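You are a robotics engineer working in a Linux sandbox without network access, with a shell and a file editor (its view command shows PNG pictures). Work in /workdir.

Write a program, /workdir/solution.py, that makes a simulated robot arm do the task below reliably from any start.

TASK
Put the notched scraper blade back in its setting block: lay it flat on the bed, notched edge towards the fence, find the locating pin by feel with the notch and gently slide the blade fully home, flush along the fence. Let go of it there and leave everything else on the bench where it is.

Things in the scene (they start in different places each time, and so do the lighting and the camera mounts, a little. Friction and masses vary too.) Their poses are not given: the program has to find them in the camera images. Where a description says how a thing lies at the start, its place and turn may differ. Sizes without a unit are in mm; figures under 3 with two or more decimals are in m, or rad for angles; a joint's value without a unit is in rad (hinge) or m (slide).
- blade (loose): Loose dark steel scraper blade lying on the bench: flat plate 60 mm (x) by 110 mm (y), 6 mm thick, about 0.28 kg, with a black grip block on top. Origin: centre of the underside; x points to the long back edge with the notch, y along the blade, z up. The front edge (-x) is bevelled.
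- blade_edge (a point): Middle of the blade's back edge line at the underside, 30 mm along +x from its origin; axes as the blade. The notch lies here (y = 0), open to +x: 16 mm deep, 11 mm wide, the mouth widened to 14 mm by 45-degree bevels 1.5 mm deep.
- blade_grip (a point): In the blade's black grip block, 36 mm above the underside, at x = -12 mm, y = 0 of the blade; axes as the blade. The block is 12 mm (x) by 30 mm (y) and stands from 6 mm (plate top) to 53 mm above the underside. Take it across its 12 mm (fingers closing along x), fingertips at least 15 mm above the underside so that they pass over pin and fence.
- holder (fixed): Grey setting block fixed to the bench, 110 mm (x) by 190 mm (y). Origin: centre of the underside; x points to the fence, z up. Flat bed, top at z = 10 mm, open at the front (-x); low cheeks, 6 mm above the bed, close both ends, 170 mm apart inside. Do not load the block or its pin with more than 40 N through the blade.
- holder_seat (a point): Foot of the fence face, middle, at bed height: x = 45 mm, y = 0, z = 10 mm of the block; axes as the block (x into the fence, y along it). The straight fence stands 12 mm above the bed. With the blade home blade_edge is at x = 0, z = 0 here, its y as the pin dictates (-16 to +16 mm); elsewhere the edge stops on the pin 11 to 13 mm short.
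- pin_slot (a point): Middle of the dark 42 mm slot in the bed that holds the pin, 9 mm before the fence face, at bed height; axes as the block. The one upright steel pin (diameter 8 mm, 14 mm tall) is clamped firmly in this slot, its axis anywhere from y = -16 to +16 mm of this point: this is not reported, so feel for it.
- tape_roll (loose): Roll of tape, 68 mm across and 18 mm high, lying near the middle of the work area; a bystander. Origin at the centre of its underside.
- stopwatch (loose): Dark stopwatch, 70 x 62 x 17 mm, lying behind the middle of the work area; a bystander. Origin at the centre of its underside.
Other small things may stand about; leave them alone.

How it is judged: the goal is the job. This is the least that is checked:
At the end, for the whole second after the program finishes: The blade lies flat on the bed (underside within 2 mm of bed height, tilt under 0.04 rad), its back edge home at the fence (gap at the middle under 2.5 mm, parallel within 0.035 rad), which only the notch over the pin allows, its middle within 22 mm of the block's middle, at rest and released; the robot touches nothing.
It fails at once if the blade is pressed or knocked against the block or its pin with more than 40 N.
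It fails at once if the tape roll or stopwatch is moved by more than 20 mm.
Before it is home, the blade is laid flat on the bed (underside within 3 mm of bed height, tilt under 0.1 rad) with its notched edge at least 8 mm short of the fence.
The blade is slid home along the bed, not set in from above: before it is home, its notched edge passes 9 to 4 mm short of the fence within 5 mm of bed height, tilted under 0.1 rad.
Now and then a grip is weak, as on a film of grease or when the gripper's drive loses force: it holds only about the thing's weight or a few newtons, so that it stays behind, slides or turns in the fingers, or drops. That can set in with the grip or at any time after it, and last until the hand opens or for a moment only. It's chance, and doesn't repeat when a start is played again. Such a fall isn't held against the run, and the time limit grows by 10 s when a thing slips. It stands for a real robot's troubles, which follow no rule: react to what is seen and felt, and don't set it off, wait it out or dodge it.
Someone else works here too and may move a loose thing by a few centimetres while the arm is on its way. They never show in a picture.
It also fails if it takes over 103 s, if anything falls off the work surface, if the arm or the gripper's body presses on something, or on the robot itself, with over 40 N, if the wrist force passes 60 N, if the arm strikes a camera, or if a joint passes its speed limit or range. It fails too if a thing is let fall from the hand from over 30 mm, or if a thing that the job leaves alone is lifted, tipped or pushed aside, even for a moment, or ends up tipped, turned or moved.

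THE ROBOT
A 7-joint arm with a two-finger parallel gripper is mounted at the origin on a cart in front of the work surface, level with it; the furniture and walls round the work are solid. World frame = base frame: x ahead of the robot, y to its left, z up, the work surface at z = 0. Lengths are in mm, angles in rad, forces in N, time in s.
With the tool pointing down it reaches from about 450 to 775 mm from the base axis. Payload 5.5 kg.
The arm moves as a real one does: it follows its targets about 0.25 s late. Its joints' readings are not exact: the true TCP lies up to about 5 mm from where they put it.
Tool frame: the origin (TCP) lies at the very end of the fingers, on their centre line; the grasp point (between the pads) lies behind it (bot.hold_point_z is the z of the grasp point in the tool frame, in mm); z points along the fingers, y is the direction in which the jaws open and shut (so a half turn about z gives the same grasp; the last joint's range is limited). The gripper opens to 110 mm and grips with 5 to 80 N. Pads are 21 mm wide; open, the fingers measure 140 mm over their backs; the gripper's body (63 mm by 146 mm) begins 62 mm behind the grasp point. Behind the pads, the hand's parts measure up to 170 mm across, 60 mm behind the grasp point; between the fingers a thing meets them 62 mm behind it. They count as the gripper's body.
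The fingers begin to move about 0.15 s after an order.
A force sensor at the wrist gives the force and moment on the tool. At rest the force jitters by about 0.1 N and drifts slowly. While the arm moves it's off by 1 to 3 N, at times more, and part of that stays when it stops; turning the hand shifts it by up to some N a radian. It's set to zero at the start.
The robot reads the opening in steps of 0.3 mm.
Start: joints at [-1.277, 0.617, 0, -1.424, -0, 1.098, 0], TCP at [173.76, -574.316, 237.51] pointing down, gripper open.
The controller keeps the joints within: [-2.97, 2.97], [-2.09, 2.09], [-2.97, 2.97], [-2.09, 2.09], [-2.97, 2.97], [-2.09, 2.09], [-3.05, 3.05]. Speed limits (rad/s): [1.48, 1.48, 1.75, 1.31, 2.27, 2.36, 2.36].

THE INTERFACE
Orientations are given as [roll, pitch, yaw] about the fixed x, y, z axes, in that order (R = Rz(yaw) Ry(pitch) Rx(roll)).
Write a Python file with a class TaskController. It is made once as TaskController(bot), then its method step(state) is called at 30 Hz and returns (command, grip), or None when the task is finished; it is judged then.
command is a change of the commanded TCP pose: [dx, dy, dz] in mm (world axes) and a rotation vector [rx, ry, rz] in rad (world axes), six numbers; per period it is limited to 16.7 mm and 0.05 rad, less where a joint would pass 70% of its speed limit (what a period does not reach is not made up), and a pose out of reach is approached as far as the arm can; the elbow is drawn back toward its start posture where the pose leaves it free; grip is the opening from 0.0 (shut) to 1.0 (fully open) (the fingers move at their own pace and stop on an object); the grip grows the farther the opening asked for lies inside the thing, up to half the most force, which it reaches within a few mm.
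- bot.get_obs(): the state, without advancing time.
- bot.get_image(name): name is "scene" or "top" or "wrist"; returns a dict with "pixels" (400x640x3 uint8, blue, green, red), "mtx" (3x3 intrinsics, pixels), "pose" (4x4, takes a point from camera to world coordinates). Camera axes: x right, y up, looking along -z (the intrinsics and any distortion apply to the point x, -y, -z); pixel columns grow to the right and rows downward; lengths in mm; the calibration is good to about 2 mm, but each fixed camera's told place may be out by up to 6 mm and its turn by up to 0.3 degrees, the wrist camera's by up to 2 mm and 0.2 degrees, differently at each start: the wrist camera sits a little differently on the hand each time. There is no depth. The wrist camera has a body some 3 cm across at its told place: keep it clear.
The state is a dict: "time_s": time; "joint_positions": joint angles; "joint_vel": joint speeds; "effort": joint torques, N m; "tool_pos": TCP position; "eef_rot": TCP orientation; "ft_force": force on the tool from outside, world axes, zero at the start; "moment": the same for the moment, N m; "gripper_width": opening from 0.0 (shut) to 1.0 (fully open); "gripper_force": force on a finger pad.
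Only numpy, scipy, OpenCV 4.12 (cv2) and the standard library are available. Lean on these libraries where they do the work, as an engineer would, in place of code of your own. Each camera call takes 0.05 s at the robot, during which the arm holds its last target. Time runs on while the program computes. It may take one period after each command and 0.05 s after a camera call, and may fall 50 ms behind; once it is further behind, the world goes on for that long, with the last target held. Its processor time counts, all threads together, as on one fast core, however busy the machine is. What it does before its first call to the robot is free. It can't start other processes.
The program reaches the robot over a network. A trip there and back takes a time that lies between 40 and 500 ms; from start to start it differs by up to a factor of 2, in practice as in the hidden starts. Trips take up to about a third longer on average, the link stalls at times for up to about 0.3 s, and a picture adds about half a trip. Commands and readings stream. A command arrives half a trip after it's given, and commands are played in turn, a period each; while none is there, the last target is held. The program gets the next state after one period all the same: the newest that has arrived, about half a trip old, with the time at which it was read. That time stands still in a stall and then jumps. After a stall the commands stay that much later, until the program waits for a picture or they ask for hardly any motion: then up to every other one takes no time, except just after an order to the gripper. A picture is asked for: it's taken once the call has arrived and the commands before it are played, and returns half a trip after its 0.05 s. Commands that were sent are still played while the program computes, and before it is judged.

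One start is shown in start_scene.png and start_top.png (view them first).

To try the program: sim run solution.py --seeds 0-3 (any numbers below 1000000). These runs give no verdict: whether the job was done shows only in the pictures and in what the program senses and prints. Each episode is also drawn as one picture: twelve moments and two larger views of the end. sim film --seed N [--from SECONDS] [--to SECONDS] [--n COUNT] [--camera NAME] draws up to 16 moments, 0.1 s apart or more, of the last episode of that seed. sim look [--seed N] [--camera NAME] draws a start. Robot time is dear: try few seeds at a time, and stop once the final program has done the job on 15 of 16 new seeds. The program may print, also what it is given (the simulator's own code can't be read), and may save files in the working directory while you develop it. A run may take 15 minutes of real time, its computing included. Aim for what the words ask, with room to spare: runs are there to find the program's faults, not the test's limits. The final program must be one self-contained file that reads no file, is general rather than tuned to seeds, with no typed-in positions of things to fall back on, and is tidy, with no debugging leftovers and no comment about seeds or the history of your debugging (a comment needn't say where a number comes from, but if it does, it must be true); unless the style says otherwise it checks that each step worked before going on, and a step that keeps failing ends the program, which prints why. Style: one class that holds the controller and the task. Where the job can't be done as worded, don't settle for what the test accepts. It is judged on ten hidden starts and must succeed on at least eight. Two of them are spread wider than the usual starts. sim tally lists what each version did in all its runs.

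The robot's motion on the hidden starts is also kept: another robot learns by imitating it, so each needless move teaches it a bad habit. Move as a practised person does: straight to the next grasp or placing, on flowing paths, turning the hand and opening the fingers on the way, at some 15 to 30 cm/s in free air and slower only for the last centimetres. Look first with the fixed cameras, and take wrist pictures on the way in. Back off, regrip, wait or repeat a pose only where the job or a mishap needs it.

View /workdir/start_scene.png

View /workdir/start_top.png

```bash
cd /workdir; ls -la; sim --help; sim run --help; sim look --help; sim film --help; nproc; python3 -V
```

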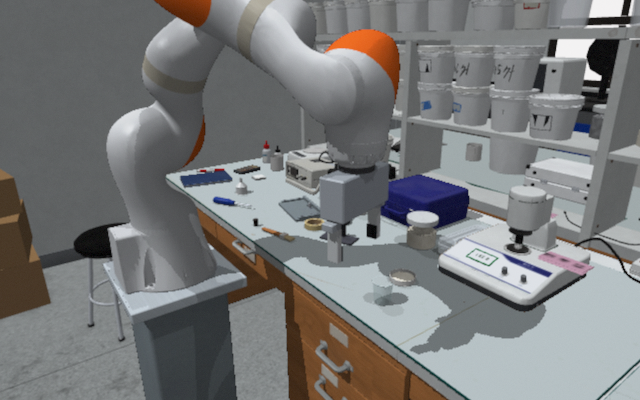

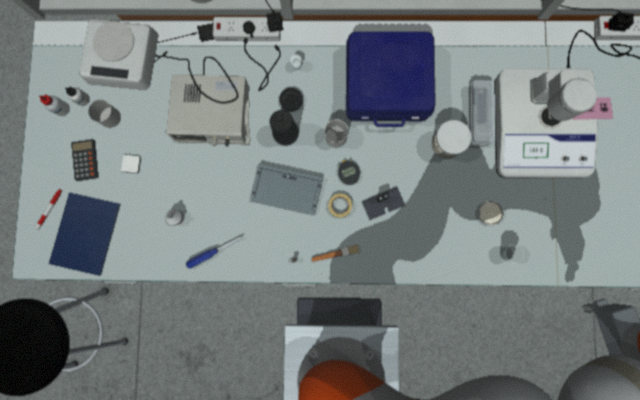

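```text
total 776
drwxr-xr-x  3 agent agent   4096 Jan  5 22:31 .
drwxr-xr-x 23 root  root    4096 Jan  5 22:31 ..
drwxr-xr-x  2 agent agent   4096 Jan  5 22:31 pics
-rw-r--r--  1 agent agent 367319 Jan  1  1970 start_scene.png
-rw-r--r--  1 agent agent 413440 Jan  1  1970 start_top.png
usage: sim [-h] {run,look,film,tally} ...

positional arguments:
  {run,look,film,tally}

options:
  -h, --help            show this help message and exit
usage: sim run [-h] [--seeds SEEDS] [--film] program

positional arguments:
  program

options:
  -h, --help     show this help message and exit
  --seeds SEEDS
  --film
usage: sim look [-h] [--seed SEED] [--camera CAMERA]

options:
  -h, --help       show this help message and exit
  --seed SEED
  --camera CAMERA
usage: sim film [-h] [--seed SEED] [--from START] [--to STOP] [--n N]
                [--camera CAMERA]

options:
  -h, --help       show this help message and exit
  --seed SEED
  --from START
  --to STOP
  --n N
  --camera CAMERA
4
Python 3.13.15
```

```bash
cd /workdir; for s in 0 1 2 3 4 5; do sim look --seed $s --camera top; done; sim look --seed 0 --camera wrist; sim look --seed 1; ls pics; sim tally
```

```text
picture: /workdir/pics/look_1.png
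picture: /workdir/pics/look_2.png
picture: /workdir/pics/look_3.png
picture: /workdir/pics/look_4.png
picture: /workdir/pics/look_5.png
picture: /workdir/pics/look_6.png
picture: /workdir/pics/look_7.png
picture: /workdir/pics/look_8.png
look_1.png
look_2.png
look_3.png
look_4.png
look_5.png
look_6.png
look_7.png
look_8.png
no runs yet
```

```bash
cd /workdir; python3 -c "
import cv2,numpy as np
I=[cv2.imread(f'pics/look_{i}.png') for i in range(1,9)]
print([i.shape for i in I])
I=[cv2.resize(i,(640,400)) for i in I]
cv2.imwrite('m.png',np.vstack([np.hstack(I[i:i+2]) for i in range(0,8,2)]))"
```

View /workdir/m.png

```text
[(400, 640, 3), (400, 640, 3), (400, 640, 3), (400, 640, 3), (400, 640, 3), (400, 640, 3), (400, 640, 3), (400, 640, 3)]
```

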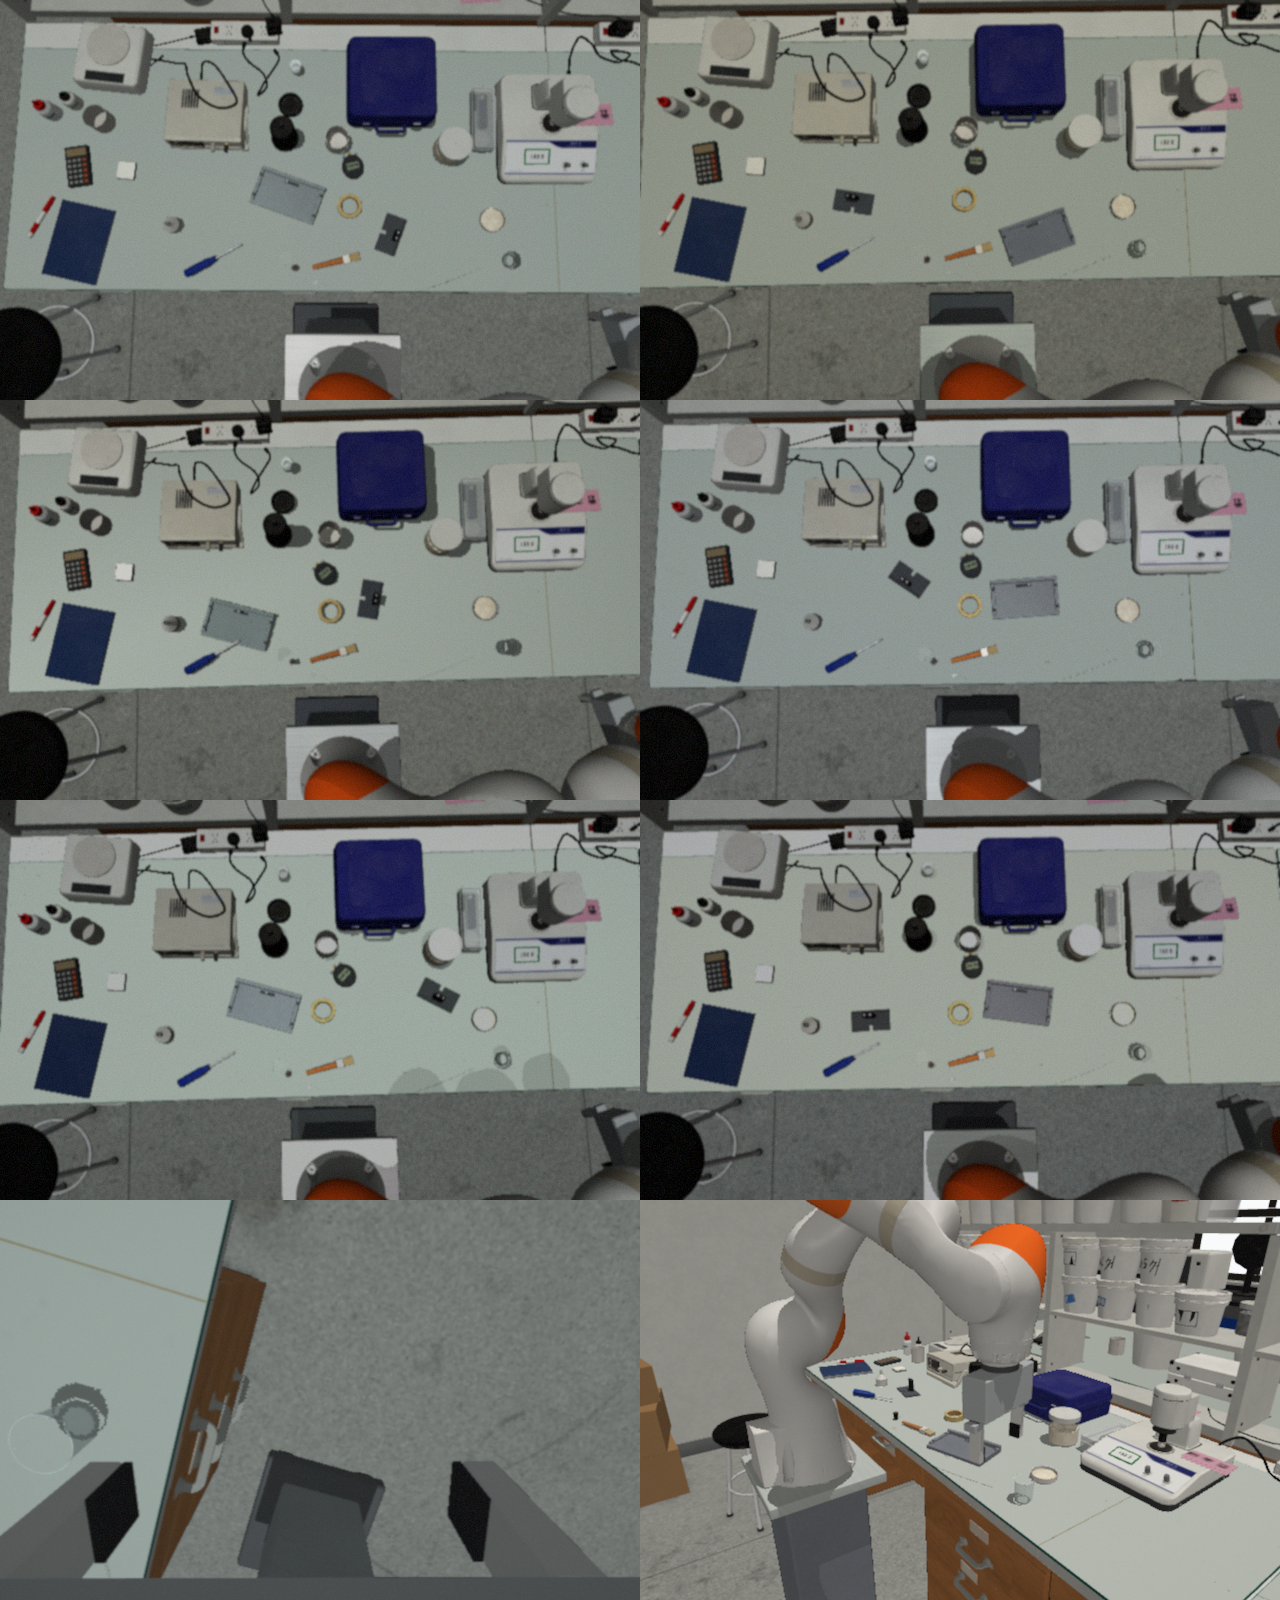

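```bash
cd /workdir; mkdir -p data; cat > probe.py <<'E'
import numpy as np, pickle, time, os
np.set_printoptions(precision=3,suppress=True)
class TaskController:
    def __init__(s,bot):
        s.bot=bot
        print(bot.hold_point_z,[a for a in dir(bot) if not a.startswith('_')])
    def step(s,st):
        print(st)
        d={'st':st}
        for n in ('top','scene','wrist'):
            d[n]=s.bot.get_image(n); print(n,{k:v for k,v in d[n].items() if k!='pixels'},s.bot.get_obs()['time_s'])
        pickle.dump(d,open('data/start_%d.pkl'%int(d['top']['pixels'].sum()),'wb')); print('id',d['top']['pixels'].sum())
        return None
E
sim run probe.py --seeds 0-1
```

```text
seed 0: ran (1.92 s)
  peaks (forces smoothed over 0.04 s; joint_speed as a share of its limit): {'wrist_N': 0.03, 'joint_speed': 0.0}
  printed:
    -12.5 ['PlanningError', 'get_image', 'get_obs', 'hold_point_z']
    {'time_s': 0.0, 'joint_positions': array([-1.277,  0.617,  0.   , -1.424,  0.   ,  1.098,  0.   ]), 'joint_vel': array([-0.003, -0.001, -0.002,  0.   ,  0.001,  0.004,  0.   ]), 'effort': array([ -0.014, -60.129,  -0.467,  24.835,  -0.654,  -0.028,   0.013]), 'tool_pos': array([ 173.762, -574.318,  237.512]), 'eef_rot': array([3.142, 0.002, 1.865]), 'ft_force': array([0., 0., 0.]), 'moment': array([-0.002, -0.001, -0.002]), 'gripper_force': 0.0, 'gripper_width': 0.9996380090497737}
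    top {'mtx': array([[480.308,   0.   , 323.416],
           [  0.   , 480.308, 201.894],
           [  0.   ,   0.   ,   1.   ]]), 'pose': array([[   0.003,    0.993,   -0.116,  362.836],
           [  -1.   ,    0.003,    0.002,   57.405],
           [   0.002,    0.116,    0.993, 1360.429],
           [   0.   ,    0.   ,    0.   ,    1.   ]])} 0.1583
    scene {'mtx': array([[447.584,   0.   , 315.989],
           [  0.   , 447.584, 201.012],
           [  0.   ,   0.   ,   1.   ]]), 'pose': array([[    0.818,     0.231,    -0.527,  -306.13 ],
           [   -0.575,     0.279,    -0.769, -1137.105],
           [   -0.03 ,     0.932,     0.361,   601.753],
           [    0.   ,     0.   ,     0.   ,     1.   ]])} 0.3833
    wrist {'mtx': array([[430.885,   0.   , 314.908],
           [  0.   , 430.885, 200.571],
           [  0.   ,   0.   ,   1.   ]]), 'pose': array([[  -0.957,    0.279,    0.08 ,  185.805],
           [  -0.29 ,   -0.92 ,   -0.263, -642.789],
           [   0.   ,   -0.275,    0.961,  376.006],
           [   0.   ,    0.   ,    0.   ,    1.   ]])} 0.575
    id 91064101
seed 1: ran (1.97 s)
  peaks (forces smoothed over 0.04 s; joint_speed as a share of its limit): {'wrist_N': 0.03, 'joint_speed': 0.0}
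  printed:
    -12.5 ['PlanningError', 'get_image', 'get_obs', 'hold_point_z']
    {'time_s': 0.0, 'joint_positions': array([-1.277,  0.617,  0.   , -1.424,  0.   ,  1.098, -0.   ]), 'joint_vel': array([-0.002, -0.   ,  0.003,  0.002,  0.001,  0.002,  0.001]), 'effort': array([ -0.012, -60.115,  -0.46 ,  24.852,  -0.641,  -0.022,   0.013]), 'tool_pos': array([ 173.761, -574.314,  237.509]), 'eef_rot': array([3.142, 0.002, 1.865]), 'ft_force': array([0., 0., 0.]), 'moment': array([ 0.002, -0.005,  0.002]), 'gripper_force': 0.0, 'gripper_width': 0.9996380090497737}
    top {'mtx': array([[480.308,   0.   , 323.416],
           [  0.   , 480.308, 201.894],
           [  0.   ,   0.   ,   1.   ]]), 'pose': array([[  -0.019,    0.996,   -0.091,  362.612],
           [  -1.   ,   -0.019,    0.007,   46.714],
           [   0.005,    0.091,    0.996, 1355.945],
           [   0.   ,    0.   ,    0.   ,    1.   ]])} 0.1667
    scene {'mtx': array([[447.584,   0.   , 315.989],
           [  0.   , 447.584, 201.012],
           [  0.   ,   0.   ,   1.   ]]), 'pose': array([[    0.82 ,     0.21 ,    -0.533,  -289.959],
           [   -0.573,     0.296,    -0.765, -1118.721],
           [   -0.003,     0.932,     0.362,   604.423],
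           [    0.   ,     0.   ,     0.   ,     1.   ]])} 0.4
    wrist {'mtx': array([[430.885,   0.   , 314.908],
           [  0.   , 430.885, 200.571],
           [  0.   ,   0.   ,   1.   ]]), 'pose': array([[  -0.957,    0.279,    0.08 ,  185.804],
           [  -0.29 ,   -0.92 ,   -0.263, -642.79 ],
           [   0.   ,   -0.275,    0.961,  376.006],
           [   0.   ,    0.   ,    0.   ,    1.   ]])} 0.6083
    id 86691455
2 run
```

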